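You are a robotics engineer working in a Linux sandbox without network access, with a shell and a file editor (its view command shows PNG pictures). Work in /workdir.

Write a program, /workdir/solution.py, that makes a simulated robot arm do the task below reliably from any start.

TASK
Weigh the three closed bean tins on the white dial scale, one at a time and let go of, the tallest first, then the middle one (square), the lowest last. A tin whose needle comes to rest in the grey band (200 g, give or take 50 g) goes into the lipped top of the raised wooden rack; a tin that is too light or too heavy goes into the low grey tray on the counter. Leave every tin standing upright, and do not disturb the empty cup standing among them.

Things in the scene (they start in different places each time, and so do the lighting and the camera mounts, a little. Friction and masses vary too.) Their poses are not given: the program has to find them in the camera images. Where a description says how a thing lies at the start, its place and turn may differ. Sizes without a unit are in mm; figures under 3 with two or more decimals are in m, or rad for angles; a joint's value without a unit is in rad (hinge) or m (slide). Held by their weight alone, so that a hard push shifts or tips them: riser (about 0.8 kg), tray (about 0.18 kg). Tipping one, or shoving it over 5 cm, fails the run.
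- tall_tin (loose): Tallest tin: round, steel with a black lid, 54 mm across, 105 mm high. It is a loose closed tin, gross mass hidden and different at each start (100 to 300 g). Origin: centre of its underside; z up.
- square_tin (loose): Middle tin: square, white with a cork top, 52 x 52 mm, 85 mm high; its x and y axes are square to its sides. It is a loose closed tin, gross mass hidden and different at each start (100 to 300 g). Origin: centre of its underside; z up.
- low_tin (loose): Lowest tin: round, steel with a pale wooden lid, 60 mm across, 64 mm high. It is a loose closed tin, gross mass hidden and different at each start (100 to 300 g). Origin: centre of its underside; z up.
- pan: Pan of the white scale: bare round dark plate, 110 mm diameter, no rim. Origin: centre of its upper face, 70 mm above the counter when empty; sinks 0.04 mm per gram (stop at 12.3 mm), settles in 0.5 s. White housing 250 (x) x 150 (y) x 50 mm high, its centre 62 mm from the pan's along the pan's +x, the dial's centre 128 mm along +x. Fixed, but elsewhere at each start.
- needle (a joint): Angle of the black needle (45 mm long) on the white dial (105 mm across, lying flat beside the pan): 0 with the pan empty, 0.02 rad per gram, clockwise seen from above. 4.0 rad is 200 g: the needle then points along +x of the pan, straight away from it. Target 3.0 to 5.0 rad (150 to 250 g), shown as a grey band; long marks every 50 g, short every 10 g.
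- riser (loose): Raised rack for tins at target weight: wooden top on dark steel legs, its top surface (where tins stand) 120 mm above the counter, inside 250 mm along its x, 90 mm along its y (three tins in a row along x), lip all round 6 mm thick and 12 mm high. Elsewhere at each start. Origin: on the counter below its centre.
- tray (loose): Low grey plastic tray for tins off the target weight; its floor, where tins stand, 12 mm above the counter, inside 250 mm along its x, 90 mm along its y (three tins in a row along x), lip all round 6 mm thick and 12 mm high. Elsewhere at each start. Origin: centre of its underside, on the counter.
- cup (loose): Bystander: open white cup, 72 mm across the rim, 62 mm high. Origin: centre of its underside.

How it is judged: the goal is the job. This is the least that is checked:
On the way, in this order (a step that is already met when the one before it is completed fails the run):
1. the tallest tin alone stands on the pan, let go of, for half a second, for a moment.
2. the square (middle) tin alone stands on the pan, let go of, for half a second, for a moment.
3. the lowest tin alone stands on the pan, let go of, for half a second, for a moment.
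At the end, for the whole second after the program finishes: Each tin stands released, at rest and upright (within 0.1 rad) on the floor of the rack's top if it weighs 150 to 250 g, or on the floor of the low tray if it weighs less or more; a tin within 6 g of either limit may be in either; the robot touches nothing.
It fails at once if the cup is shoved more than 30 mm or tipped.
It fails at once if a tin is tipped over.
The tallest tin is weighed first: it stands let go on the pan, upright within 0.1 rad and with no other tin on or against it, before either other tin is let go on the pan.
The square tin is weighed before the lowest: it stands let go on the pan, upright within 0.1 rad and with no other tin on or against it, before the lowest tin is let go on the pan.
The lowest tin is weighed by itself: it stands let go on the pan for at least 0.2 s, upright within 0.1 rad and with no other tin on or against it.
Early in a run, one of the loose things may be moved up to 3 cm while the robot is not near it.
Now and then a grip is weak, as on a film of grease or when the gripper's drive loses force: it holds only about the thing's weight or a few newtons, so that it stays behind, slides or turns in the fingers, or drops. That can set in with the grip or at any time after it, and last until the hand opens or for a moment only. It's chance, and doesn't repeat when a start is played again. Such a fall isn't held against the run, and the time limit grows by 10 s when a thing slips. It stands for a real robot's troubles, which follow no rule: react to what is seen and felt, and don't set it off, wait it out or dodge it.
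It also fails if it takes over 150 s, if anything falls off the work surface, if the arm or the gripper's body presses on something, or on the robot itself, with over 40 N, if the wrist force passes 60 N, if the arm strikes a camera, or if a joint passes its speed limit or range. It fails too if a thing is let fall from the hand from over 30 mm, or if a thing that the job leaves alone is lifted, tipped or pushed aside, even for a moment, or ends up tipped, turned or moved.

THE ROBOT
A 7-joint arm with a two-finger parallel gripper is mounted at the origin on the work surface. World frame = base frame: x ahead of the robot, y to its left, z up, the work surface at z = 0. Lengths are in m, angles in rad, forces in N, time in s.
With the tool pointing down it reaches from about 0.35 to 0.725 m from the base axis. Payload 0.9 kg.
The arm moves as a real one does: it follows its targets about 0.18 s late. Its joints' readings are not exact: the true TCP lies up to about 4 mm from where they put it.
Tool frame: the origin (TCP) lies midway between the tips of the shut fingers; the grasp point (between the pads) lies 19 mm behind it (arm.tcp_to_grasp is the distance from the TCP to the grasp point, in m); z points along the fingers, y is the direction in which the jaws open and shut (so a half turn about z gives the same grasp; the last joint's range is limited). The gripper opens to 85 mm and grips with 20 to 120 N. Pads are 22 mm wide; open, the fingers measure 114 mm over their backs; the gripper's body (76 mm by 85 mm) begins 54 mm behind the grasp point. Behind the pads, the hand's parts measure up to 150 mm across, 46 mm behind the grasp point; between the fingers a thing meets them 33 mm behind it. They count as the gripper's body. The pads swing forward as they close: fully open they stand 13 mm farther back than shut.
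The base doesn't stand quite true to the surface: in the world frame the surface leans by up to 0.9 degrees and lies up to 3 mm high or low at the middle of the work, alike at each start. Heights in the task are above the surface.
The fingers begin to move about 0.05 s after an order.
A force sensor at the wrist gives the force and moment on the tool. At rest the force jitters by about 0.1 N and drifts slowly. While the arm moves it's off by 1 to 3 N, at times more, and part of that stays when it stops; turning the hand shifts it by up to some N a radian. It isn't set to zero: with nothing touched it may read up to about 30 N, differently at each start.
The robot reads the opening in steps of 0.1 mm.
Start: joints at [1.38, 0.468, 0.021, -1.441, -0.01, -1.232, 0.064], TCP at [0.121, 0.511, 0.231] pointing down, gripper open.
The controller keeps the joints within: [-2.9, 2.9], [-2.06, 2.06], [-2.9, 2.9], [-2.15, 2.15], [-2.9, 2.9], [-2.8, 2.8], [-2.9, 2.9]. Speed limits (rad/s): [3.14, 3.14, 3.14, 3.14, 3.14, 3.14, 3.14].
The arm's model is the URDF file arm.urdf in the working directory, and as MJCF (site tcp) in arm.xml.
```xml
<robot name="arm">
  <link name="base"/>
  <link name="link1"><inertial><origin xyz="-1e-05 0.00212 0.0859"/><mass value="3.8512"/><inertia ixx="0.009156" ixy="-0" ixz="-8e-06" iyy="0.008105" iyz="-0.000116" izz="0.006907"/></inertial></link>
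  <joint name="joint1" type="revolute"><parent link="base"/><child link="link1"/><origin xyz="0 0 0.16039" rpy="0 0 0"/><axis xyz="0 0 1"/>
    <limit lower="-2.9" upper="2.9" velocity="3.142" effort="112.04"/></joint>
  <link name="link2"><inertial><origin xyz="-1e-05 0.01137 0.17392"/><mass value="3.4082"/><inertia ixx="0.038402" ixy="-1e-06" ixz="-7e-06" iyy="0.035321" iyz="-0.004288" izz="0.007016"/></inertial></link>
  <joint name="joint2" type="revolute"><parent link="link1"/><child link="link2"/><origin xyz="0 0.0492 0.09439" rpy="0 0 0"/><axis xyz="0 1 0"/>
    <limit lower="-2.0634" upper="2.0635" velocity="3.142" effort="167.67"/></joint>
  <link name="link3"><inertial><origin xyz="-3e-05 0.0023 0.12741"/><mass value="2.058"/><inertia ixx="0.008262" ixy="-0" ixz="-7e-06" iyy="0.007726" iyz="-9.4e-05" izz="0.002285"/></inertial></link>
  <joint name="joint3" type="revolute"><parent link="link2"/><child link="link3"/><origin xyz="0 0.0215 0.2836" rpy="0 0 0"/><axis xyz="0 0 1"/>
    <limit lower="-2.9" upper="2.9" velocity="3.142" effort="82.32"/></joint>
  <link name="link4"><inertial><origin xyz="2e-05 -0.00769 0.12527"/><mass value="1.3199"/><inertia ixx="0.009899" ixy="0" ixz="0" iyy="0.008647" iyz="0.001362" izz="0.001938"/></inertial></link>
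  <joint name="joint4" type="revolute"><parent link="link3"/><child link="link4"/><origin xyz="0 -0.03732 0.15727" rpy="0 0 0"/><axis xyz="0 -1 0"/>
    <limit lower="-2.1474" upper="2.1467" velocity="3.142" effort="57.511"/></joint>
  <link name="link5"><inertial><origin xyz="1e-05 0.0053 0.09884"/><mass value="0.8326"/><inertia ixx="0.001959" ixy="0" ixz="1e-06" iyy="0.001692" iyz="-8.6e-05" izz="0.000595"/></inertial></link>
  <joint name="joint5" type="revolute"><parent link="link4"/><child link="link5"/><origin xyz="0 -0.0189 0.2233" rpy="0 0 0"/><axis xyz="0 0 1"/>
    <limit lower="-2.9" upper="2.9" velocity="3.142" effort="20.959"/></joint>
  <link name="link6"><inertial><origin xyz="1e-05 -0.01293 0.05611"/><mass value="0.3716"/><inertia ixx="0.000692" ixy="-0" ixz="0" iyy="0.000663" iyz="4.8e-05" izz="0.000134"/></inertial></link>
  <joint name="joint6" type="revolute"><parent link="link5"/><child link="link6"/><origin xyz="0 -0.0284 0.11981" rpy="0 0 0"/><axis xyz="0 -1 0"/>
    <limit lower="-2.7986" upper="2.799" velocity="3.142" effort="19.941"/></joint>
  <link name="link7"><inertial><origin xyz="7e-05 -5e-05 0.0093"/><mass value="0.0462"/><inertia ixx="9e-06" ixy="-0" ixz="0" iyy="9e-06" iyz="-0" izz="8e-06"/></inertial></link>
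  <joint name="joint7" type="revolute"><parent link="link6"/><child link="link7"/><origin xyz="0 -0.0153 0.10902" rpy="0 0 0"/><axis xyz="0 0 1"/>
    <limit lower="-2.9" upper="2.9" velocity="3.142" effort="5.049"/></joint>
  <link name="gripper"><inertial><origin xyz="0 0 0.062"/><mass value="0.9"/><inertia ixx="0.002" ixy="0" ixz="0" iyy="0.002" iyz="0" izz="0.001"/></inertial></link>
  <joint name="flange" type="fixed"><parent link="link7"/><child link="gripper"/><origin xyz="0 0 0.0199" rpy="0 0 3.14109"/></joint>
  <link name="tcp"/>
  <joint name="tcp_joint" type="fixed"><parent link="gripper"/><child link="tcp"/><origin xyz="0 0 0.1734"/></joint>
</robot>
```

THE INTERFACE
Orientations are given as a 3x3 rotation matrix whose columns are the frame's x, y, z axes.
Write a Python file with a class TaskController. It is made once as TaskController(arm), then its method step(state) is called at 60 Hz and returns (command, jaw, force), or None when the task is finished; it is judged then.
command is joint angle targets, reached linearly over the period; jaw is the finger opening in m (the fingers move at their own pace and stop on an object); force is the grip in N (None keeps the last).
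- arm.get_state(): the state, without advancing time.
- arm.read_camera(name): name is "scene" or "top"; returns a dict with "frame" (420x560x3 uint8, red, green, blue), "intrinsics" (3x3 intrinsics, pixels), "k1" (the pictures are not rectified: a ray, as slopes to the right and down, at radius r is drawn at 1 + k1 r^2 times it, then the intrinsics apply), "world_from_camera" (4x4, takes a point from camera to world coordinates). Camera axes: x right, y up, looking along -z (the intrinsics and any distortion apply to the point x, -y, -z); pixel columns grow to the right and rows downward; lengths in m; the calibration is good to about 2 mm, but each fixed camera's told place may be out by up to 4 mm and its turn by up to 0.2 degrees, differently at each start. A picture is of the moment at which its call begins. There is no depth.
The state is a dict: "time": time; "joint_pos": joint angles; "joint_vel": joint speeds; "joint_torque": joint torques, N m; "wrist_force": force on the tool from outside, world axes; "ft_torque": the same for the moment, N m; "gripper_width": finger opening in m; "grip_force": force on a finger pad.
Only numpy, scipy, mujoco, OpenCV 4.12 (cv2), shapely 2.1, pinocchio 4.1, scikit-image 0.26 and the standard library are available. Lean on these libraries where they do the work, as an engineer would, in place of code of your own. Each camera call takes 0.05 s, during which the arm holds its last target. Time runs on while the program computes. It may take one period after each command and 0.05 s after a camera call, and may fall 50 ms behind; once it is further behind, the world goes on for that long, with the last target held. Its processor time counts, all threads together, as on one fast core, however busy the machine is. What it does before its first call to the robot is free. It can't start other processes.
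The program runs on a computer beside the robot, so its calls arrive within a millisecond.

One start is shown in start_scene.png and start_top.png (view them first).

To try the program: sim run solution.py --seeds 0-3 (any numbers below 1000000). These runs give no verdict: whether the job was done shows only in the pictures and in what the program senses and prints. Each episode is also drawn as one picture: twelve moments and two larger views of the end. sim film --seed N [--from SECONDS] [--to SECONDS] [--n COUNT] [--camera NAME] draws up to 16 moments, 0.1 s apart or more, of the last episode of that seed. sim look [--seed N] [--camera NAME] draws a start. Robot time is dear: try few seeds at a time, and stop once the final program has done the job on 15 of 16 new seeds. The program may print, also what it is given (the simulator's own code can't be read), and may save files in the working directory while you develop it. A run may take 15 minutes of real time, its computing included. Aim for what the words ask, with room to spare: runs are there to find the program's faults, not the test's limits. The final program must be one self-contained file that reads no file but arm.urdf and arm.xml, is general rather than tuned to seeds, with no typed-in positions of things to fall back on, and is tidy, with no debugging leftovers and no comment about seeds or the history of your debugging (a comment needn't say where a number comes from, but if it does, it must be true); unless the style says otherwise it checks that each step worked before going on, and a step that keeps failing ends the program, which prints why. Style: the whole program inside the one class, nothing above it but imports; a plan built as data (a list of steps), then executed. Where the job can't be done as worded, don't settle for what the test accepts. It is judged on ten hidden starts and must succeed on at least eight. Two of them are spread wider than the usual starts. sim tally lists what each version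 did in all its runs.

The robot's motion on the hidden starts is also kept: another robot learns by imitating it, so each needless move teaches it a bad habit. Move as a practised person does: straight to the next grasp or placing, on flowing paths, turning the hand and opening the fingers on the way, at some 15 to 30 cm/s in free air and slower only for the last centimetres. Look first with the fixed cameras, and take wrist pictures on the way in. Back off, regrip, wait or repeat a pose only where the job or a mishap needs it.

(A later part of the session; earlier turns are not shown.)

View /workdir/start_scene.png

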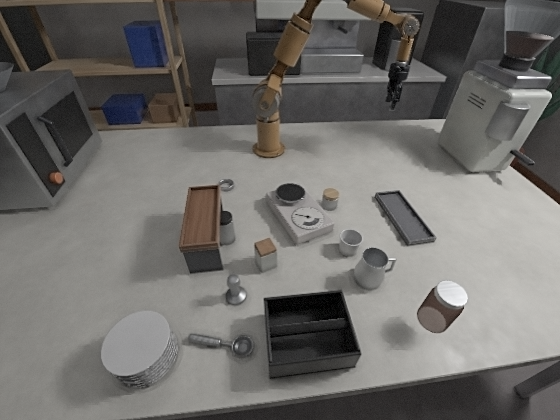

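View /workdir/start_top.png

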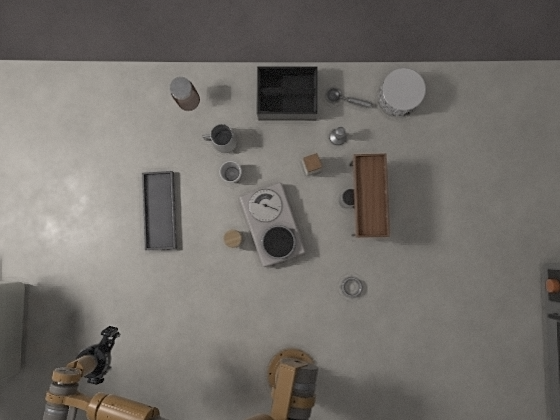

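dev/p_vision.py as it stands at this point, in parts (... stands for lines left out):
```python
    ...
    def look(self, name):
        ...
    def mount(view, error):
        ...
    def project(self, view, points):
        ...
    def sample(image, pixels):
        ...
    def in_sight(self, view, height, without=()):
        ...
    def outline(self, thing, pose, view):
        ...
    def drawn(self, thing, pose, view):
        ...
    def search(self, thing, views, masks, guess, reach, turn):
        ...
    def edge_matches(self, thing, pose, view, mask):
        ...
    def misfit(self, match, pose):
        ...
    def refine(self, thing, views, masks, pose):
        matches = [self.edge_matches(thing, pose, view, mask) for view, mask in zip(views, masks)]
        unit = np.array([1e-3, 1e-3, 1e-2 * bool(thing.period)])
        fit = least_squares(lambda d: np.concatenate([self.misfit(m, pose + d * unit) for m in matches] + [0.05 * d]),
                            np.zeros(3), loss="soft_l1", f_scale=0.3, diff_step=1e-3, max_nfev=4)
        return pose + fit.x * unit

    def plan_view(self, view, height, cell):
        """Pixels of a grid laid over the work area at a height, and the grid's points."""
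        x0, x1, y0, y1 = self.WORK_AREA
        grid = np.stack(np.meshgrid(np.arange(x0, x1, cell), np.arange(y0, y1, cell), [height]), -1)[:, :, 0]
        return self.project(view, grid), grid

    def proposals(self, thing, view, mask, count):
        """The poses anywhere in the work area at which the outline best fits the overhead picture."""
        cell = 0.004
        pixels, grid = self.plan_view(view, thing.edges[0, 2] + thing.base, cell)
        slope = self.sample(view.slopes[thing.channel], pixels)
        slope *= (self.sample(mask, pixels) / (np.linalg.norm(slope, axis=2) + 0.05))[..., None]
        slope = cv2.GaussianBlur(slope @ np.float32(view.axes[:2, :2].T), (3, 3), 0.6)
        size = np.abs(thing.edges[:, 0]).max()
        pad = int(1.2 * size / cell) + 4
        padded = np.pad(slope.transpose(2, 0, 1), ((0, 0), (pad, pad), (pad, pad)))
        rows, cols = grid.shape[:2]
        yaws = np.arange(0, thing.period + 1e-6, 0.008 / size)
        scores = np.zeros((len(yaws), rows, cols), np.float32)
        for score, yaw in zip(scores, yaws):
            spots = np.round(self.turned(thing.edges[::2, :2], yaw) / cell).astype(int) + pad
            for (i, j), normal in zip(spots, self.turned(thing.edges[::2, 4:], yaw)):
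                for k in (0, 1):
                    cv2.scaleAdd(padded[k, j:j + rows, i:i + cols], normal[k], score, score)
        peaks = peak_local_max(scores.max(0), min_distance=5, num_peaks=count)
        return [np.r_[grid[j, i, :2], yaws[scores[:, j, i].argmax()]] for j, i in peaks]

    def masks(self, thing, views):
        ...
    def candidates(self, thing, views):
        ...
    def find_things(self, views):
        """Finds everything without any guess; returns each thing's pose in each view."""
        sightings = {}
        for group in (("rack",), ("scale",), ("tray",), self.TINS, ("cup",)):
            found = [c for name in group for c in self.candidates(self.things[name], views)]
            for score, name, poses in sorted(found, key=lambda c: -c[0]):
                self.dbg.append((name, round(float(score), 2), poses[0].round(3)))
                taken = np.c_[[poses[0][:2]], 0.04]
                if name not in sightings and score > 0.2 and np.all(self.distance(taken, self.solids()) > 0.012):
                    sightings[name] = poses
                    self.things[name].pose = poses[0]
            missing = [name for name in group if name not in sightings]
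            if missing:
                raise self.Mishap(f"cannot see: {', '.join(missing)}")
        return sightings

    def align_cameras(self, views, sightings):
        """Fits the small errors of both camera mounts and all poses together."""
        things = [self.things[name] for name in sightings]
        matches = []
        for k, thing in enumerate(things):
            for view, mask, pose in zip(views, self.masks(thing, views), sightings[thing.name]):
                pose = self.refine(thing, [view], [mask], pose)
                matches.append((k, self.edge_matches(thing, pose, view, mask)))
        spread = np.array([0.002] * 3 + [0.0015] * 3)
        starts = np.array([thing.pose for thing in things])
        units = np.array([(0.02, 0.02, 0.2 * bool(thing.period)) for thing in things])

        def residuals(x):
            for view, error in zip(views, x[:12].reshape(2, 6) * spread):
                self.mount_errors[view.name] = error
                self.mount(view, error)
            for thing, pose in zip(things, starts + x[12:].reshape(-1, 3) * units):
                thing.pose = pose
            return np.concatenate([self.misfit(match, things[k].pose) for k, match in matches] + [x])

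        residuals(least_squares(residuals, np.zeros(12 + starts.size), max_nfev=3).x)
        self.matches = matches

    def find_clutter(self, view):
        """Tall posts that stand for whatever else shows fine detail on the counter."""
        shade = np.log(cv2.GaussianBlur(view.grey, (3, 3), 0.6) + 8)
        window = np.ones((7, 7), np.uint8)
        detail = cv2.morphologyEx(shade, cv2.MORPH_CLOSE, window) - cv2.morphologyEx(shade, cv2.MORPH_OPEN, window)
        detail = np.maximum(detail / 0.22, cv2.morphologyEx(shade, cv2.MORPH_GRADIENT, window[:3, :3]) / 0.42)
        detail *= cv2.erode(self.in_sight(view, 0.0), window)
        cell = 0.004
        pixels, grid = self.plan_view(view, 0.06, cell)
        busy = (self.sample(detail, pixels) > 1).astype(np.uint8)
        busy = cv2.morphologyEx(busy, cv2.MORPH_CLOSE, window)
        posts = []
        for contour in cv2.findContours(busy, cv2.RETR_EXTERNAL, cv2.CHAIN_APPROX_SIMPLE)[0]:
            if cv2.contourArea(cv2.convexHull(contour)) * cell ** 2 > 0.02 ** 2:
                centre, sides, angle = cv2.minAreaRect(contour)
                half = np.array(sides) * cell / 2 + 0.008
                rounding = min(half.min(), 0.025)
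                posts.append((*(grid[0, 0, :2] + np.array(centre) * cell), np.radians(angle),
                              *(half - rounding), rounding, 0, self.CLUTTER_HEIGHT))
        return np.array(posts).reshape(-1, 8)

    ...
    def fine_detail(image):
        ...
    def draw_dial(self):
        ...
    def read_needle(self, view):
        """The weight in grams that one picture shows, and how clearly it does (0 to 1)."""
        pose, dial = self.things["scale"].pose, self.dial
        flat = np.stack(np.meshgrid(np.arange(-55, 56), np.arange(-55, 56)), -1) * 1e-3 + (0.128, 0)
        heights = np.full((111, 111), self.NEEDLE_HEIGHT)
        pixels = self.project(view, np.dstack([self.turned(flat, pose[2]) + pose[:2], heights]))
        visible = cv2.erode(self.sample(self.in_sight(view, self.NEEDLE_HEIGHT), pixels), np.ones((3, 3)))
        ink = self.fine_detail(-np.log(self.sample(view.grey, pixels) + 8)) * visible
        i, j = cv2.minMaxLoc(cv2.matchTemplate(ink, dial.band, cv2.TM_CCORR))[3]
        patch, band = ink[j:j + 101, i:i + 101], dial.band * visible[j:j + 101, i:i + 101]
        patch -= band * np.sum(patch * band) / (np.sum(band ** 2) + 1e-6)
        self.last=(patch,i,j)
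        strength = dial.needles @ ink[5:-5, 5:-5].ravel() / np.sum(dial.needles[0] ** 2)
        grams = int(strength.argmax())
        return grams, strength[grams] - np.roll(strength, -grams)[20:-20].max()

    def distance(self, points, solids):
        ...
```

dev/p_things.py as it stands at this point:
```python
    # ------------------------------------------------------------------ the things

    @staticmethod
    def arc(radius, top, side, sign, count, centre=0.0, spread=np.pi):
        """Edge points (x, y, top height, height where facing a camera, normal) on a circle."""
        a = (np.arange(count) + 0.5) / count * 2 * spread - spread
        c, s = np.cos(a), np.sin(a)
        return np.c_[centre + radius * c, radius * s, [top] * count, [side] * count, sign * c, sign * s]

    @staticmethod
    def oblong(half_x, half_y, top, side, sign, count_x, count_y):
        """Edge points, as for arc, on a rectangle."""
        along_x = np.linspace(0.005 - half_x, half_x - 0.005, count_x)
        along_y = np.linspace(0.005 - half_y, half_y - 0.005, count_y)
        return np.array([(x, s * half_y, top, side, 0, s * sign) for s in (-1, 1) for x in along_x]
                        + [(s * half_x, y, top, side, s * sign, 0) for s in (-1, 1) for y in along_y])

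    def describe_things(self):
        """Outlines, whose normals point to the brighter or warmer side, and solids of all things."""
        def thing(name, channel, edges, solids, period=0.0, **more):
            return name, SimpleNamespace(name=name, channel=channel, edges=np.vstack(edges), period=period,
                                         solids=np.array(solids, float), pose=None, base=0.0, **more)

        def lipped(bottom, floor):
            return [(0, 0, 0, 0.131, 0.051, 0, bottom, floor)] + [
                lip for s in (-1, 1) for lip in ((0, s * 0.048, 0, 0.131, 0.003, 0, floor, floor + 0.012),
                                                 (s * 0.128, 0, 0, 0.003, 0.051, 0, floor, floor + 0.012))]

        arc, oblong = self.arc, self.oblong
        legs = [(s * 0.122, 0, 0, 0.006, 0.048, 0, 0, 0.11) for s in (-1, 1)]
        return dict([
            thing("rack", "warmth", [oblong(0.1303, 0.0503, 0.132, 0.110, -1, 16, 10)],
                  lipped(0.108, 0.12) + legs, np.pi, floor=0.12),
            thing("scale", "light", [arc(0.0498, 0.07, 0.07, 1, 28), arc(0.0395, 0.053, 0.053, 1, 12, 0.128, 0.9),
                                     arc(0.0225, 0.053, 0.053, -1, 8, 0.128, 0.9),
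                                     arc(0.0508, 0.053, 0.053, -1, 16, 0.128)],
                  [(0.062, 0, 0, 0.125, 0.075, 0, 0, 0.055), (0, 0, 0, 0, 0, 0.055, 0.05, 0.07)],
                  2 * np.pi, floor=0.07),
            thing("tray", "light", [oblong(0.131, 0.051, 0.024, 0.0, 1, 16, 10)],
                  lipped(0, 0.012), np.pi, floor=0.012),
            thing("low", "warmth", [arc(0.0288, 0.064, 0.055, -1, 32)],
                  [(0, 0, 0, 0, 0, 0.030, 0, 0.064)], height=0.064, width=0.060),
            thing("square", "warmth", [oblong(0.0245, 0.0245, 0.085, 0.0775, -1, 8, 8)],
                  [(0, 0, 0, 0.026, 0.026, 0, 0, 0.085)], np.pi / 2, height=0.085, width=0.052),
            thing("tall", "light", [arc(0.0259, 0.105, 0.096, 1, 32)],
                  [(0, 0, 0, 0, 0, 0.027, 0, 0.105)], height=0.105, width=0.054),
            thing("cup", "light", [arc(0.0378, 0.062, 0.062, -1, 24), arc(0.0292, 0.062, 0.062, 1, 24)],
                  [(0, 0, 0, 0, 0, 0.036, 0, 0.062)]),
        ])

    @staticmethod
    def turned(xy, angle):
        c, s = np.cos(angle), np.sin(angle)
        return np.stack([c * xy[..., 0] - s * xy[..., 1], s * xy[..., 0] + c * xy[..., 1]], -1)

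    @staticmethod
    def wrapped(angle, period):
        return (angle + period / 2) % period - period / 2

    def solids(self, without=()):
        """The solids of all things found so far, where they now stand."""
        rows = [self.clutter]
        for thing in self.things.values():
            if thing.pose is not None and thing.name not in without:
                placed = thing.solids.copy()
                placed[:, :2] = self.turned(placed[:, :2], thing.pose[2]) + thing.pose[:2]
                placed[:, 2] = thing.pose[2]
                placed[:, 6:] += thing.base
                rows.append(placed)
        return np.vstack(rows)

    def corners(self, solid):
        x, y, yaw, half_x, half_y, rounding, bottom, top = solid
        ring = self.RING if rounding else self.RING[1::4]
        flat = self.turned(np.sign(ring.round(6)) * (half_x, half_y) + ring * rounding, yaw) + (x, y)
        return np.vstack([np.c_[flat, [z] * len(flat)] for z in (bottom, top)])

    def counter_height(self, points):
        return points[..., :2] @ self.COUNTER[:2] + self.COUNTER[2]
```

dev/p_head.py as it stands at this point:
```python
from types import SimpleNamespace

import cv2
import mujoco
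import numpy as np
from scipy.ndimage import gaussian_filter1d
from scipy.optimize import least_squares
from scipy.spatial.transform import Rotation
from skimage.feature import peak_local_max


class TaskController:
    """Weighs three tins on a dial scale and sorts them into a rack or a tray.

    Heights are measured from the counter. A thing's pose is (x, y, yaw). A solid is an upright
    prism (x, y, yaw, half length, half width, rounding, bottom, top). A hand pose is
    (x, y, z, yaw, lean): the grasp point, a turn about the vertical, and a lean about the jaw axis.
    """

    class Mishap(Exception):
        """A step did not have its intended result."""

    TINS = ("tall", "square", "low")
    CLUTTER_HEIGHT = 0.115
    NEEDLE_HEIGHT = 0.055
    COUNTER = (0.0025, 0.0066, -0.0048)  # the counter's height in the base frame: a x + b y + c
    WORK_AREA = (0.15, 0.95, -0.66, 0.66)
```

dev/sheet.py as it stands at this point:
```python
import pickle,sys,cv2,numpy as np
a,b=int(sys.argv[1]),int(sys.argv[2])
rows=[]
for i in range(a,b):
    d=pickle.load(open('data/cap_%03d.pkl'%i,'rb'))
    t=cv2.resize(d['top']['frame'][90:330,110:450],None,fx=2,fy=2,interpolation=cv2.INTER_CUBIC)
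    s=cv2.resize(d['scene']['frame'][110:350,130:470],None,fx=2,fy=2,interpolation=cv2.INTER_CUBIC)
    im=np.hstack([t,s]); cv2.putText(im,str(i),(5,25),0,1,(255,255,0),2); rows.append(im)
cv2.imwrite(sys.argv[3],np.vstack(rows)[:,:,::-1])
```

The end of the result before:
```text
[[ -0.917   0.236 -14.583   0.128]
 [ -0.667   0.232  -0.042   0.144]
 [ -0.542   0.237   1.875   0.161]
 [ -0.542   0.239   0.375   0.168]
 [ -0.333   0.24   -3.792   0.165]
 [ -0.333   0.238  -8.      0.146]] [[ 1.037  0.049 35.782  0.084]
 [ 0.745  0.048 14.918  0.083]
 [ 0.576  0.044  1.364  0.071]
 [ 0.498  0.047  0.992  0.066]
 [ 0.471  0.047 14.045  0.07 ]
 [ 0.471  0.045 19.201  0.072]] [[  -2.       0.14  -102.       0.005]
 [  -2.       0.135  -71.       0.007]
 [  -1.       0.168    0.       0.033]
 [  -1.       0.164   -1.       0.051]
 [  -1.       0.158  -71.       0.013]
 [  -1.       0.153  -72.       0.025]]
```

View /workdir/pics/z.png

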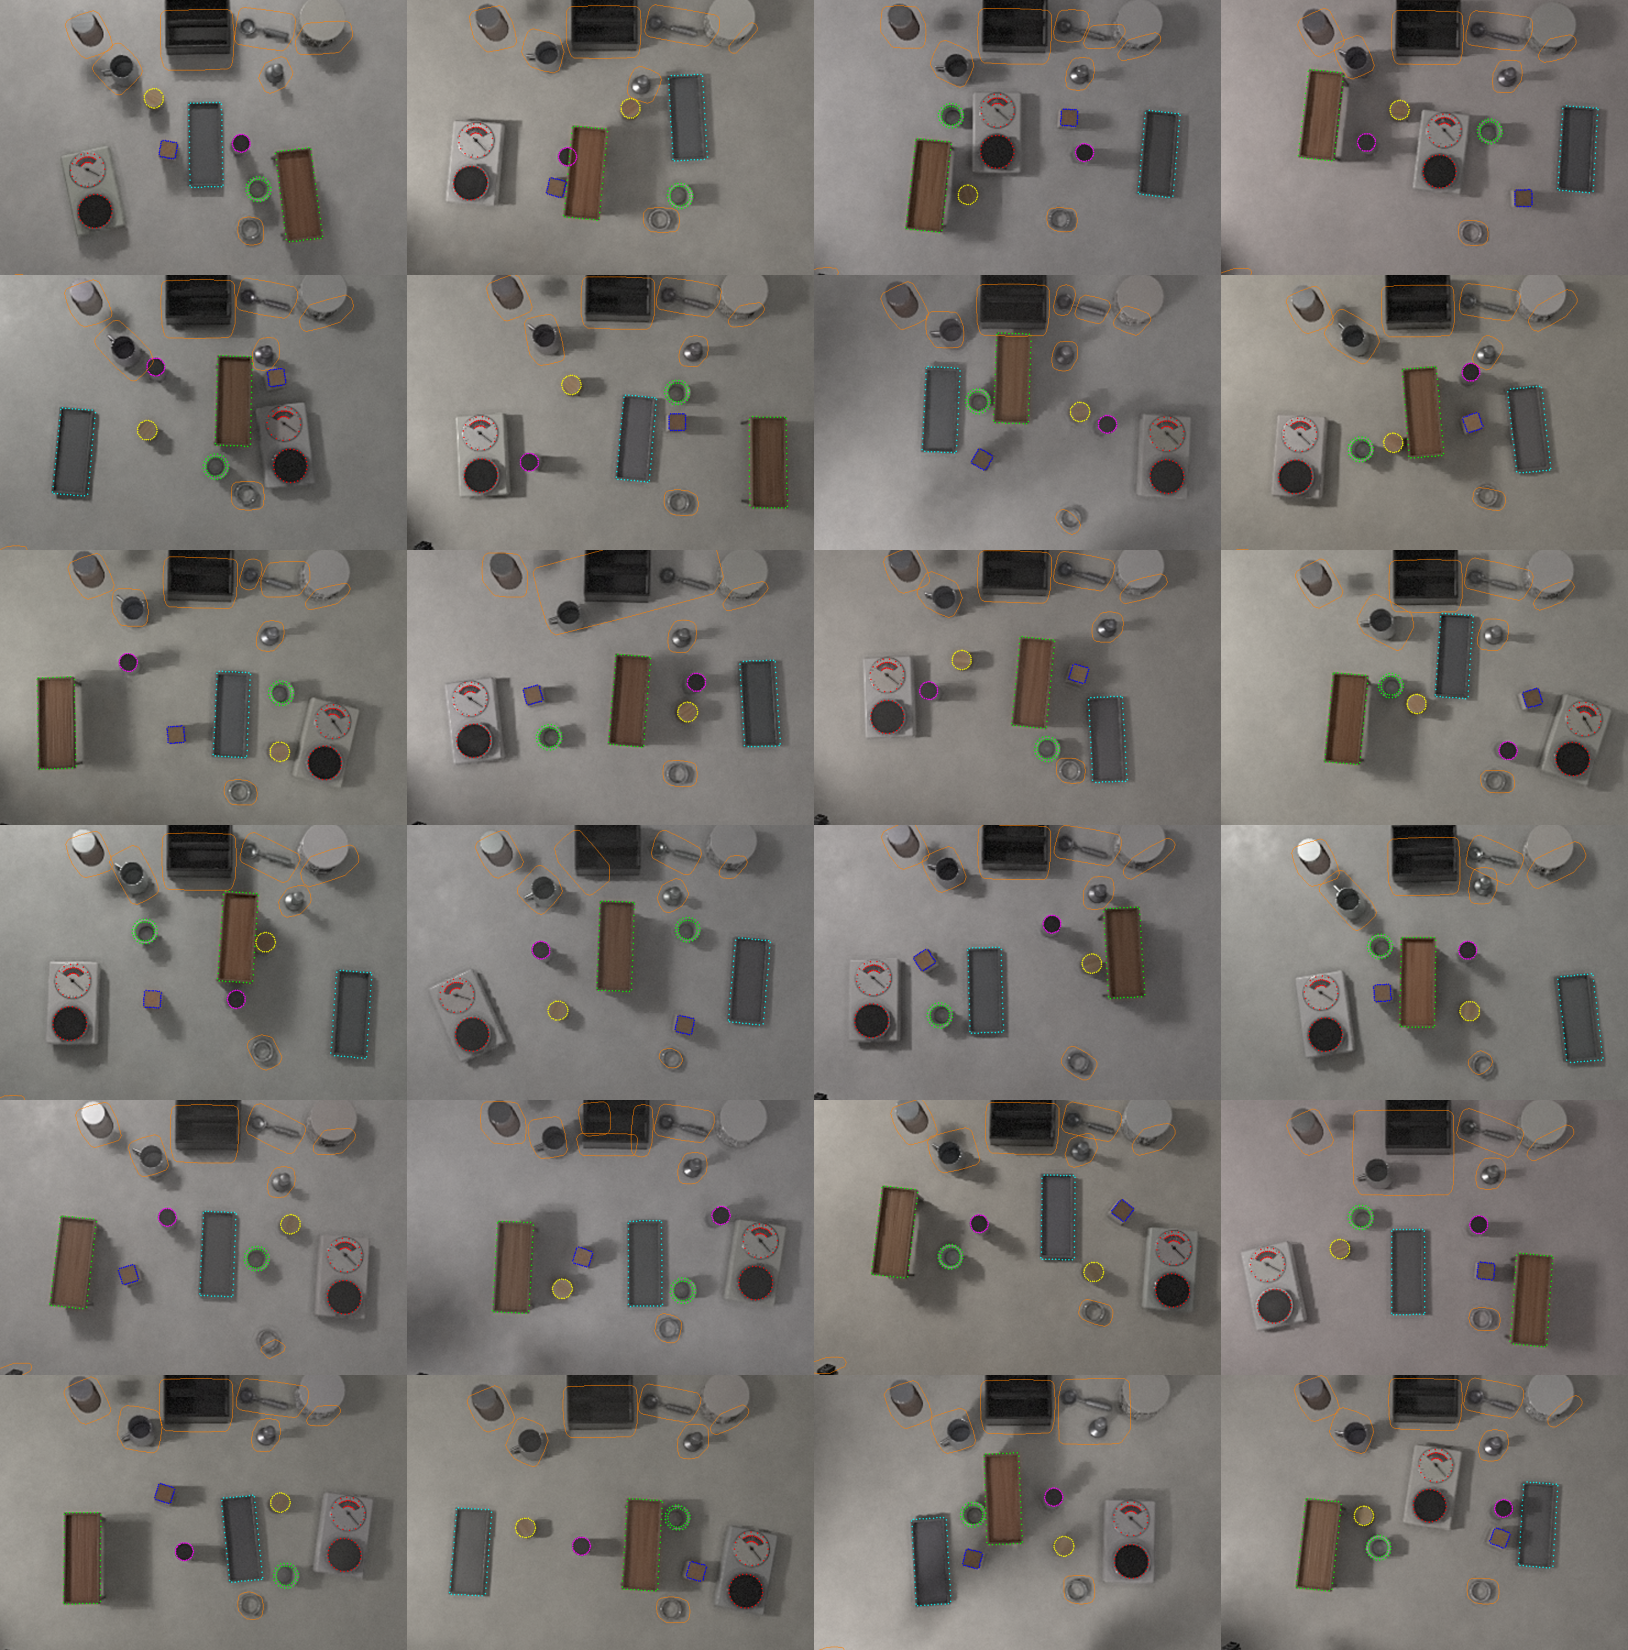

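```bash
cd /workdir; python - <<'E'
s=open('dev/p_vision.py').read()
a=s.index("        cell = 0.004\n        pixels, grid = self.plan_view(view, 0.06"); b=s.index("    @staticmethod\n    def fine_detail")
s=s[:a]+'''        busy = self.sample(detail, self.plan_view(view, 0.06)[0]) > 1
        busy = binary_fill_holes(cv2.morphologyEx(busy.astype(np.uint8), cv2.MORPH_CLOSE, window[:5, :5]))
        busy = remove_small_objects(busy, max_size=12, connectivity=2)
        return cv2.distanceTransform((~busy).astype(np.uint8), cv2.DIST_L2, 5) * self.CELL - 0.006

'''+s[b:]
s=s.replace('"""Tall posts that stand for whatever else shows fine detail on the counter."""','"""Map of the distance to whatever else shows fine detail or strong edges on the counter."""')
s=s.replace("def plan_view(self, view, height, cell):","def plan_view(self, view, height):").replace("x0, x1, y0, y1 = self.WORK_AREA","(x0, x1, y0, y1), cell = self.WORK_AREA, self.CELL")
s=s.replace("        cell = 0.004\n        pixels, grid = self.plan_view(view, thing.edges[0, 2] + thing.base, cell)","        cell = self.CELL\n        pixels, grid = self.plan_view(view, thing.edges[0, 2] + thing.base)")
s=s.replace("        self.last=(patch,i,j)\n","").replace("        self.matches = matches\n","").replace("                self.dbg.append((name, round(float(score), 2), poses[0].round(3)))\n","")
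s=s.replace("    def find_clutter",'''    def track(self, names, views):
        """Updates the poses of things that are in sight; returns those that have been moved."""
        moved = []
        for name in names:
            thing = self.things[name]
            masks = self.masks(thing, views)
            pose, score, seen = self.search(thing, views, masks, thing.pose, 0.003, 0.0)
            if score < 0.85 * thing.score or len(thing.solids) > 1:
                pose, score, seen = self.search(thing, views, masks, thing.pose, 0.036, 0.04)
            if seen > 0.4 and score > 0.65 * thing.score:
                pose = self.refine(thing, views, masks, pose)
                if np.linalg.norm(pose[:2] - thing.pose[:2]) > 0.005:
                    thing.pose = pose
                    moved.append(name)
        return moved

    def find_clutter''')
s=s.replace("self.things[name].pose = poses[0]","self.things[name].pose, self.things[name].score = poses[0], score")
open('dev/p_vision.py','w').write(s)
s=open('dev/p_things.py').read().replace("rows = [self.clutter]","rows = [np.zeros((0, 8))]").replace("lipped(0.108, 0.12)","lipped(0.11, 0.12)")
open('dev/p_things.py','w').write(s)
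E
cat > dev/p_head.py <<'E'
from types import SimpleNamespace

import cv2
import mujoco
import numpy as np
from scipy.ndimage import binary_fill_holes, map_coordinates
from scipy.optimize import least_squares
from skimage.feature import peak_local_max
from skimage.morphology import remove_small_objects


class TaskController:
    """Weighs three tins on a dial scale and sorts them into a rack or a tray.

    Heights are measured from the counter. A thing's pose is (x, y, yaw). A solid is an upright
    prism (x, y, yaw, half length, half width, rounding, bottom, top). A hand pose is
    (x, y, z, yaw, lean): the point of the tin's axis that is held, a turn about the vertical,
    and a lean about the jaw axis.
    """

    class Mishap(Exception):
        """A step did not have its intended result."""

    TINS = ("tall", "square", "low")
    COUNTER = (0.0025, 0.0066, -0.0048)  # the counter's height in the base frame: a x + b y + c
    WORK_AREA = (0.15, 0.95, -0.66, 0.66)
    CELL = 0.004
    CLUTTER_HEIGHT = 0.115
    NEEDLE_HEIGHT = 0.056
    RING = np.array([(np.cos(a), np.sin(a)) for a in np.arange(16) * np.pi / 8])

    PERIOD = 1 / 60
    OPEN = 0.085
    GRIP = 40.0
    HOLD_DEPTH = 0.021
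    LEANS = np.radians([0, 15, -15, 30, -30, 45, -45, 60, -60])
    SPEED, ACCELERATION, JOINT_SPEED = 0.28, 0.9, 1.5
    METRIC = np.array([1, 1, 1, 0.12, 0.2])  # path length per unit of each hand coordinate
    UP = np.array([0, 0, 1.0, 0, 0])

    def __init__(self, arm):
        cv2.setNumThreads(1)
        self.arm = arm
        self.model = mujoco.MjModel.from_xml_path("arm.xml")
        self.data = mujoco.MjData(self.model)
        self.things = self.describe_things()
        self.hand_spheres = self.describe_hand()
        self.dial = self.draw_dial()
        self.mount_errors = {"top": np.zeros(6), "scene": np.zeros(6)}
        self.plan = self.make_plan()
        self.routine = self.execute()

    def step(self, state):
        self.state = state
        return next(self.routine, None)

E
cat > dev/p_motion.py <<'E'
    # ------------------------------------------------------------------ the arm and the hand

    @staticmethod
    def describe_hand():
        """Spheres (x, y, z, radius) that fill the open hand and the wrist, about the grasp point."""
        quarter = [(4, 50, 6, 8), (4, 50, -8, 8), (4, 51, -21, 9), (4, 56, -33, 11), (4, 60, -46, 15),
                   (5, 30, -48, 15), (28, 11, -64, 10), (28, 32, -64, 10), (18, 22, -84, 21)]
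        spheres = [(a * x, b * y, z, r) for x, y, z, r in quarter for a in (-1, 1) for b in (-1, 1)]
        spheres += [(0, -55, -70, 18), (0, 55, -70, 18)]
        spheres += [(0, 0, -z, r) for z, r in ((112, 45), (145, 45), (185, 48), (230, 52), (285, 62))]
        return np.array(spheres) * 1e-3

    def frames(self, poses):
        """Grasp points and tool axes of hand poses. A leaning hand stands back, clear of the lid."""
        yaw, lean = poses[..., 3], poses[..., 4]
        c, s, upright, leaning = np.cos(yaw), np.sin(yaw), np.cos(lean), np.sin(lean)
        axes = np.stack([c * upright, s * upright, leaning, s, -c, 0 * c, c * leaning, s * leaning, -upright], -1)
        axes = axes.reshape(*yaw.shape, 3, 3).swapaxes(-1, -2)
        setback = 0.007 * np.minimum(np.abs(lean) / 0.8, 1)
        return poses[..., :3] - axes[..., 2] * setback[..., None], axes

    def forward(self, joints):
        self.data.qpos[:] = joints
        mujoco.mj_kinematics(self.model, self.data)
        axes = self.data.site_xmat[0].reshape(3, 3)
        return self.data.site_xpos[0].copy(), axes.copy()

    def joint_path(self, poses):
        """Joint angles along hand poses, starting from the present target; None if out of reach."""
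        points, axes = self.frames(poses)
        points[:, 2] += self.counter_height(points)
        tips = points + axes[..., 2] * self.arm.tcp_to_grasp
        jacobian, damping = np.zeros((6, 7)), 1e-5 * np.eye(6)
        joints, path = self.joints.copy(), [self.joints]
        for tip, wanted, pace in zip(tips[1:], axes[1:], np.linalg.norm(np.diff(poses, axis=0) * self.METRIC, axis=1)):
            for pull in (4 * pace, 0.0):
                point, actual = self.forward(joints)
                mujoco.mj_comPos(self.model, self.data)
                mujoco.mj_jacSite(self.model, self.data, jacobian[:3], jacobian[3:], 0)
                twist = wanted @ actual.T
                error = np.array([*(tip - point), *((twist - twist.T)[(2, 0, 1), (1, 2, 0)] / 2)])
                elbow_up = np.array([0, 0, -pull * joints[2], 0, 0, 0, 0])
                joints = joints + elbow_up + jacobian.T @ np.linalg.solve(jacobian @ jacobian.T + damping,
                                                                         error - jacobian @ elbow_up)
            if np.linalg.norm(error[:3]) > 0.003 or np.any(np.abs(joints) > self.model.jnt_range[:, 1] - 0.02):
                return None
            path.append(joints)
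        return np.array(path)

    def robot_corners(self):
        """Convex shapes that cover the arm and the hand as they now stand."""
        tip, axes = self.forward(self.state["joint_pos"])
        cube = np.array([(x, y, z) for x in (-1, 1) for y in (-1, 1) for z in (-1, 1)])
        joints = self.data.xpos
        shapes = [np.vstack([joints[a] + cube * size, joints[b] + cube * size])
                  for a, b, size in ((1, 2, 0.07), (2, 4, 0.06), (4, 6, 0.048), (6, 7, 0.04))]
        finger = self.state["gripper_width"] / 2 + 0.007
        for centre, half in (((0, 0, -0.13), (0.038, 0.043, 0.058)), ((0, 0, -0.075), (0.02, finger + 0.025, 0.025)),
                             ((0, finger, -0.03), (0.012, 0.008, 0.027)), ((0, -finger, -0.03), (0.012, 0.008, 0.027))):
            shapes.append(tip + (cube * half + centre) @ axes.T)
        return shapes

    # ------------------------------------------------------------------ choosing poses and paths

    def room(self, centres, radii, without):
        """The least gap between each set of spheres and everything on the counter."""
        solids = self.solids(without)
        low, high = centres.reshape(-1, 3).min(0)[:2], centres.reshape(-1, 3).max(0)[:2]
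        apart = np.linalg.norm(solids[:, :2] - np.clip(solids[:, :2], low, high), axis=1)
        solids = solids[apart < np.hypot(solids[:, 3], solids[:, 4]) + solids[:, 5] + 0.07]
        cells = (centres[..., :2] - self.WORK_AREA[::2]) / self.CELL
        beside = map_coordinates(self.clutter, [cells[..., 1], cells[..., 0]], order=1, mode="nearest")
        gaps = np.hypot(np.maximum(beside, 0), np.maximum(centres[..., 2] - self.CLUTTER_HEIGHT, 0))
        gaps = np.minimum(gaps, self.distance(centres.astype(np.float32), solids.astype(np.float32)).min(-1, initial=1))
        return (np.minimum(gaps, centres[..., 2]) - radii).min(-1)

    def hand_room(self, poses, without=()):
        points, axes = self.frames(poses)
        centres = points[..., None, :] + self.hand_spheres[:, :3] @ axes.swapaxes(-1, -2)
        return self.room(centres, self.hand_spheres[:, 3], without)

    def tin_room(self, tin, poses):
        """The gap around a tin that hangs upright in the hand."""
        ring = self.RING[::2] * (tin.width / 2 - 0.006)
        if tin.period:
            ring = ring / np.abs(self.RING[::2]).max(1, keepdims=True)
        rims = [(x, y, z, 0.006) for x, y in ring for z in (0.006, tin.height - 0.006)]
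        core = [(0, 0, z, tin.width / 2) for z in np.linspace(tin.width / 2, tin.height - tin.width / 2, 3)]
        spheres = np.array(rims + core)
        flat = poses[..., None, :2] + self.turned(spheres[:, :2], poses[..., 3:4])
        heights = poses[..., 2:3] + spheres[:, 2] + self.HOLD_DEPTH - tin.height
        return self.room(np.concatenate([flat, heights[..., None]], -1), spheres[:, 3], [tin.name])

    def backed_off(self, poses, distance=0.05):
        poses = poses.copy()
        poses[..., :3] -= self.frames(poses)[1][..., 2] * distance
        return poses

    def drawn_out(self, tin, poses):
        """Hand poses with the tin drawn, toward the side the hand leans to, clear of the rack's top."""
        rack = self.things["rack"]
        away = np.zeros_like(poses)
        away[:, :2] = -np.sign(poses[:, 4:]) * np.c_[np.cos(poses[:, 3]), np.sin(poses[:, 3])]
        tries = poses + np.arange(0, 0.08, 0.005)[:, None, None] * away
        beyond = np.abs(self.turned(tries[..., :2] - rack.pose[:2], -rack.pose[2])) - rack.solids[0, 3:5]
        free = np.linalg.norm(np.maximum(beyond, 0), axis=-1) > tin.width / 2 + 0.018
        free |= poses[:, 2] > rack.floor
        return tries[free.argmax(0), np.arange(len(poses))]

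    def strain(self, tin, poses):
        """How crowded and how near the ends of the arm's reach it is to take or leave a tin in each pose."""
        out = self.drawn_out(tin, poses)
        empty = np.stack([poses, self.backed_off(poses, 0.025), self.backed_off(poses), out + 0.04 * self.UP])
        laden = np.stack([out + rise * self.UP for rise in (0.03, 0.06, 0.09)])
        gaps = (self.hand_room(empty, [tin.name]).min(0), self.tin_room(tin, laden).min(0))
        points, axes = self.frames(np.stack([poses, self.backed_off(poses) + 0.02 * self.UP, laden[1]]))
        span = np.linalg.norm(points - 0.284 * axes[..., 2] - (0, 0, 0.255), axis=-1)
        faults = [(0.016 - gaps[0]) / 0.006, (0.014 - gaps[1]) / 0.008,
                  (span.max(0) - 0.755) / 0.01, (0.405 - span.min(0)) / 0.01]
        return np.sum(np.maximum(faults, 0) ** 2, 0)

    def choose(self, tin, spots, leans, yaw=None, turns=24):
        """The easiest hand poses, best first, for a tin standing at one of the spots (x, y, base, cost).

        leans holds (lean, cost) pairs; the hand's yaw is the given one plus a multiple of 1 / turns turns.
        """
        ranked = []
        for lean, lean_cost in sorted(leans, key=lambda pair: pair[1]):
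            for x, y, base, spot_cost in sorted(spots, key=lambda spot: spot[3]):
                if ranked and min(cost for cost, _ in ranked) < lean_cost + spot_cost:
                    break
                bearing = np.arctan2(y, x)
                yaws = self.wrapped(yaw - bearing + np.arange(turns) * 2 * np.pi / turns, 2 * np.pi)
                yaws = yaws[np.abs(yaws) < 2.3]
                poses = np.array([(x, y, base + tin.height - self.HOLD_DEPTH, bearing + a, lean) for a in yaws])
                costs = self.strain(tin, poses) + 0.1 * np.abs(poses[:, 3] - self.hand[3]) + 0.06 * yaws ** 2
                ranked += zip(costs + lean_cost + spot_cost, poses)
        ranked.sort(key=lambda pair: pair[0])
        return ranked[:6]

    def rounded(self, corners, radii):
        """Closely spaced hand poses along a polyline whose corners are rounded off."""
        lengths = np.linalg.norm(np.diff(corners, axis=0) * self.METRIC, axis=1) + 1e-9
        share = 1 / np.maximum(radii[:-1] + radii[1:], lengths)
        t = np.linspace(0, 1, 20)[:, None]
        curve = [corners[:1]]
        for k in range(1, len(corners) - 1):
            before = (corners[k - 1] - corners[k]) * radii[k] * share[k - 1]
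            after = (corners[k + 1] - corners[k]) * radii[k] * share[k]
            curve.append(corners[k] + (1 - t) ** 2 * before + t ** 2 * after)
        curve = np.vstack(curve + [corners[-1:]])
        along = self.along(curve)
        marks = (1 - np.cos(np.linspace(0, np.pi, int(along[-1] / 0.008) + 12))) / 2 * along[-1]
        return self.between(marks, along, curve)

    def along(self, poses):
        return np.r_[0, np.cumsum(np.linalg.norm(np.diff(poses, axis=0) * self.METRIC, axis=1))]

    @staticmethod
    def between(marks, along, rows):
        return np.stack([np.interp(marks, along, column) for column in rows.T], -1)

    def route(self, lead_out, lead_in, tin=None):
        """The lowest clear arch from the end of one straight piece to the start of the other."""
        def room(poses):
            if tin is None:
                return self.hand_room(poses)
            return np.minimum(self.hand_room(poses, [tin.name]), self.tin_room(tin, poses))

        ends = np.array([lead_out[-1], lead_in[0]])
        tightest = room(ends[:, None] + np.arange(0, 0.12, 0.02)[:, None] * self.UP).min(1)
        head, tail = self.along(np.array(lead_out))[-1], self.along(np.array(lead_in))[-1]
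        rises = (0.03 if len(lead_out) > 1 else 0.0, 0.03)
        for level in np.arange((ends[:, 2] + rises).min(), 0.42, 0.02):
            tops = ends.copy()
            tops[:, 2] = np.maximum(ends[:, 2] + rises, level)
            middle = tops.mean(0)
            middle[:2] *= max(1, (0.41 + 0.25 * np.abs(np.sin(middle[4]))) / np.linalg.norm(middle[:2]))
            if np.linalg.norm(tops[0, :2] - tops[1, :2]) < 0.2:
                middle = tops.mean(0)
            for sweep in (0.14, 0.06):
                corners = np.array([*lead_out, tops[0], middle, tops[1], *lead_in])
                radii = np.array([0] + [0.004] * (len(lead_out) - 1) + [sweep] * 3 + [0.004] * (len(lead_in) - 1) + [0])
                poses = self.rounded(corners, radii)
                along = self.along(poses)
                free = poses[(along >= head) & (along <= along[-1] - tail)][::2]
                apart = np.linalg.norm(free[:, None, :2] - ends[:, :2], axis=2)
                if np.all(room(free) > np.minimum(0.025, (tightest - 0.003 + 0.2 * apart).min(1))):
                    joints = self.joint_path(poses)
                    return None if joints is None else (poses, joints)
        return None

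    def timed(self, poses, joints, end_speed):
        """Times at which to pass the poses: brisk in free air, slow over the last centimetres."""
        along = self.along(poses)
        steps = np.diff(along)
        heading = np.gradient(poses * self.METRIC, along, axis=0)
        bend = np.linalg.norm(np.gradient(heading, along, axis=0), axis=1)
        limit = np.min([np.full(len(along), self.SPEED), np.sqrt(1.2 / (bend + 1e-6)),
                        self.JOINT_SPEED / (np.abs(np.gradient(joints, along, axis=0)).max(1) + 1e-6),
                        end_speed + 4 * np.maximum(along[-1] - along - 0.012, 0)], 0)
        limit[[0, -1]] = 0
        for k, step in enumerate(steps):
            limit[k + 1] = min(limit[k + 1], np.sqrt(limit[k] ** 2 + 2 * self.ACCELERATION * step))
        for k in reversed(range(len(steps))):
            limit[k] = min(limit[k], np.sqrt(limit[k + 1] ** 2 + 2 * self.ACCELERATION * steps[k]))
        return np.r_[0, np.cumsum(2 * steps / (limit[:-1] + limit[1:]))]

E
cat > dev/p_task.py <<'E'
    # ------------------------------------------------------------------ moving

    def command(self):
        return self.joints, self.jaw, self.GRIP

    def pause(self, seconds):
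        until = self.state["time"] + seconds
        while self.state["time"] < until:
            yield self.command()

    def follow(self, poses, joints, end_speed=0.06, interrupt=None):
        times = self.timed(poses, joints, end_speed)
        for t in np.arange(1, np.ceil(times[-1] / self.PERIOD) + 1) * self.PERIOD:
            self.hand, self.joints = self.between(t, times, poses), self.between(t, times, joints)
            yield self.command()
            if interrupt and interrupt():
                return True
        return False

    def travel(self, ranked, lead_out, lead_in, tin=None):
        """A path to the best of the ranked hand poses that can be got to."""
        for cost, goal in ranked:
            path = cost < 15 and self.route(lead_out, lead_in(goal), tin)
            if path:
                return path
        raise self.Mishap("no clear way for the hand")

    # ------------------------------------------------------------------ the steps

    def survey(self):
        self.joints, self.jaw = np.array(self.state["joint_pos"]), self.OPEN
        tip, axes = self.forward(self.joints)
        point = tip - axes[:, 2] * self.arm.tcp_to_grasp
        self.hand = np.array([*point[:2], point[2] - self.counter_height(point), np.arctan2(axes[1, 0], axes[0, 0]), 0])
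        self.around = None
        views = [self.look("top"), self.look("scene")]
        self.align_cameras(views, self.find_things(views))
        self.clutter = self.find_clutter(views[0])
        yield self.command()

    def reach(self, tin):
        leans = [(lean, 0.15 * bool(lean) + abs(lean)) for lean in self.LEANS]
        ranked = self.choose(tin, [(*tin.pose[:2], tin.base, 0)], leans, tin.pose[2], 4 if tin.period else 24)
        lead_out = [self.hand, self.backed_off(self.hand)] if self.around else [self.hand]
        self.jaw = self.OPEN
        yield from self.follow(*self.travel(ranked, lead_out, lambda goal: [self.backed_off(goal), goal]))
        self.around = tin
        yield from self.pause(0.15)

    def grip(self, tin):
        self.jaw = 0.0
        yield from self.pause(0.8)

    def carry(self, tin, ranked):
        out = self.drawn_out(tin, self.hand[None])[0]
        lead_out = [self.hand, out + 0.03 * self.UP]
        if np.any(out != self.hand):
            lead_out[1:1] = [self.hand + 0.002 * self.UP, out + min(0.02, 0.107 - tin.height) * self.UP]
        path = self.travel(ranked, lead_out, lambda goal: [goal + 0.03 * self.UP, goal - 0.006 * self.UP], tin)
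        tin.pose = None
        rest = []

        def touched():
            if self.hand[2] - path[0][-1, 2] > 0.014 or np.linalg.norm(self.hand[:2] - path[0][-1, :2]) > 0.002:
                rest[:] = [self.state["wrist_force"][2]]
            return self.state["wrist_force"][2] - rest[0] > 7

        yield from self.follow(*path, end_speed=0.02, interrupt=touched)
        yield from self.pause(0.3)
        tin.pose, tin.base = self.hand[[0, 1, 3]], path[0][-1, 2] + 0.006 + self.HOLD_DEPTH - tin.height

    def carry_to_pan(self, tin):
        scale = self.things["scale"]
        yield from self.carry(tin, self.choose(tin, [(*scale.pose[:2], scale.floor - 0.002, 0)], [(self.hand[4], 0)], scale.pose[2]))

    def let_go(self, tin):
        self.jaw = self.OPEN
        yield from self.pause(0.6)

    def weigh(self, tin):
        yield from self.pause(0.6)
        views = [self.look("top"), self.look("scene")]
        readings = [self.read_needle(view) for view in views]
        grams = max(readings, key=lambda r: r[1])[0]
        tin.shelf = self.things["rack" if 150 <= grams <= 250 else "tray"]
        print(tin.name, readings, self.track([n for n in self.things if n not in ("scale", tin.name)], views))
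        shelf = tin.shelf
        outward = self.turned(np.array([1.0, 0]), shelf.pose[2])
        outward *= np.sign(outward @ shelf.pose[:2])
        spots = [shelf.pose[:2] + outward * offset for offset in (-0.081, -0.005, 0.071)]
        spots = [spot for spot in spots if all(np.linalg.norm(spot - self.things[n].pose[:2]) > 0.05 or n == tin.name for n in self.TINS)]
        wanted = 2 - self.TINS.index(tin.name)
        spots = [(*spot, shelf.floor, 1.2 * abs(k - wanted)) for k, spot in enumerate(spots)]
        leans = [(lean, 0.5 * abs(lean) + 0.3 * (abs(lean - self.hand[4]) > 0.01)) for lean in self.LEANS]
        self.ranked = self.choose(tin, spots, leans, shelf.pose[2], 4 if tin.period else 24)
        lean = self.ranked[0][1][4]
        self.ranked = [r for r in self.ranked if r[1][4] == lean]
        goal = self.hand.copy()
        goal[2], goal[4] = 0.07 - 4e-5 * grams + tin.height - self.HOLD_DEPTH, lean
        if abs(lean - self.hand[4]) > 0.01:
            poses = np.linspace(self.hand, goal, 30)
            yield from self.follow(poses, self.joint_path(poses), 0.2)
            yield from self.pause(0.2)
        self.sunk = goal[2] - self.hand[2]

    def shelve(self, tin):
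        yield from self.carry(tin, [(c, p - self.sunk * self.UP) for c, p in self.ranked])

    def withdraw(self, tin):
        poses = np.linspace(self.hand, self.backed_off(self.hand, 0.07), 20)
        yield from self.follow(poses, self.joint_path(poses), 0.2)
        yield from self.pause(0.3)

    def make_plan(self):
        plan = [(self.survey,)]
        for name in self.TINS:
            plan += [(action, self.things[name]) for action in (self.reach, self.grip, self.carry_to_pan, self.let_go,
                     self.weigh, self.grip, self.shelve, self.let_go)]
        return plan + [(self.withdraw, None)]

    def execute(self):
        for action, *args in self.plan:
            self.doing = action.__name__
            yield from action(*args)
E
cat > dev/wrap.py <<'E'


import pickle as _pk, time as _tm, os as _os
_Base = TaskController
class TaskController(_Base):
    def __init__(self, arm):
        outer = self
        self.log, self.shots = [], []
        class A:
            tcp_to_grasp = arm.tcp_to_grasp
            def get_state(s): return arm.get_state()
            def read_camera(s, n):
                r = arm.read_camera(n); outer.shots.append((outer.state, getattr(outer, 'doing', ''), n, r)); return r
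        super().__init__(A())
    def step(self, state):
        t = _tm.process_time()
        try:
            out = super().step(state)
        except Exception:
            self.dump(); raise
        self.log.append((state, out, getattr(self, 'doing', ''), self.hand.copy(), _tm.process_time() - t))
        if out is None or (len(self.log) % 30 == 0 and _os.path.exists('/workdir/dev/DUMPOFTEN')): self.dump()
        return out
    def dump(self):
        if not hasattr(self, 'fn'):
            self.fn = '/workdir/logs/%d.pkl' % (_tm.time() * 1000 % 1e9); print('log', self.fn)
        _pk.dump(dict(log=self.log, shots=self.shots, errors=self.mount_errors,
                      poses={n: (t.pose, t.base) for n, t in self.things.items()}), open(self.fn, 'wb'))
E
cat > dev/build.sh <<'E'
cd /workdir; cat dev/p_head.py dev/p_things.py dev/p_vision.py dev/p_motion.py dev/p_task.py > solution.py; cat solution.py dev/wrap.py > dev/logged.py
E
mkdir -p logs; sh dev/build.sh
cat > dev/dry.py <<'E'
"""Kinematic dry run on captured pictures: no simulator."""
import sys,pickle,glob,time,numpy as np
sys.path.insert(0,'.')
from solution import TaskController as TC
np.set_printoptions(precision=3,suppress=True,linewidth=200)
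class Arm:
    tcp_to_grasp=.0187
    def __init__(s,d): s.d=d
    def read_camera(s,n): return s.d[n]
for i in map(int,sys.argv[1:]) if len(sys.argv)>1 else range(24):
    d=pickle.load(open('data/cap_%03d.pkl'%i,'rb')); c=TC(Arm(d)); st=dict(d['state'])
    rng=np.random.default_rng(i); mode=i%3
    c.read_needle=lambda v:([200,120,rng.choice([200,120])][mode],.3); c.track=lambda *a:[]
    f=c.follow; txt=[]
    def follow(p,j,*a,**k):
        txt.append('%s(%d,%d z%.2f)'%(c.doing[:5],np.degrees(p[-1,3]),np.degrees(p[-1,4]),p[:,2].max())); return (yield from f(p,j,*a,**k))
    c.follow=follow; vmax=0; cpu=[]; qm=0
    if i==0: print(c.forward(st['joint_pos']))
    try:
        while True:
            t=time.process_time(); o=c.step(st); cpu.append(time.process_time()-t)
            if o is None: break
            vmax=max(vmax,np.abs(o[0]-st['joint_pos']).max()*60); qm=np.maximum(qm,np.abs(o[0])); st=dict(st,joint_pos=o[0],time=st['time']+1/60)
    except c.Mishap as e: txt.append('FAIL %s %s'%(c.doing,e))
    print(i,'T%.0f v%.1f cpu %.2f q3 %.2f'%(st['time'],vmax,max(cpu[1:]),qm[2] if np.ndim(qm) else 0),' '.join(txt))
E
OMP_NUM_THREADS=1 python dev/dry.py 0 1 2
```

```text
(array([0.121, 0.511, 0.231]), array([[ 0.231,  0.973, -0.   ],
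       [ 0.973, -0.231, -0.001],
       [-0.001, -0.   , -1.   ]]))
tall [(200, 0.3), (200, 0.3)] []
square [(200, 0.3), (200, 0.3)] []
low [(200, 0.3), (200, 0.3)] []
0 T45 v1.0 cpu 0.10 q3 0.27 reach(45,0 z0.25) carry(41,0 z0.21) shelv(20,0 z0.25) reach(-11,0 z0.27) carry(-3,0 z0.18) shelv(5,0 z0.33) reach(0,0 z0.28) carry(11,0 z0.16) shelv(5,0 z0.28) withd(5,0 z0.23)
tall [(120, 0.3), (120, 0.3)] []
square [(120, 0.3), (120, 0.3)] []
low [(120, 0.3), (120, 0.3)] []
1 T46 v1.4 cpu 0.09 q3 0.31 reach(75,-59 z0.25) carry(115,-59 z0.20) weigh(115,14 z0.15) shelv(32,14 z0.26) reach(75,-29 z0.18) carry(100,-29 z0.18) weigh(100,0 z0.13) shelv(2,0 z0.24) reach(0,14 z0.14) carry(10,14 z0.20) shelv(2,14 z0.21) withd(2,14 z0.11)
tall [(np.int64(120), 0.3), (np.int64(200), 0.3)] []
square [(np.int64(200), 0.3), (np.int64(200), 0.3)] []
low [(np.int64(200), 0.3), (np.int64(120), 0.3)] []
2 T39 v1.5 cpu 0.05 q3 0.27 reach(30,0 z0.25) carry(30,0 z0.20) weigh(30,14 z0.15) shelv(9,14 z0.20) reach(-1,0 z0.16) carry(0,0 z0.18) shelv(-4,0 z0.24) reach(-75,0 z0.25) carry(-44,0 z0.16) shelv(-4,0 z0.28) withd(-4,0 z0.23)
```

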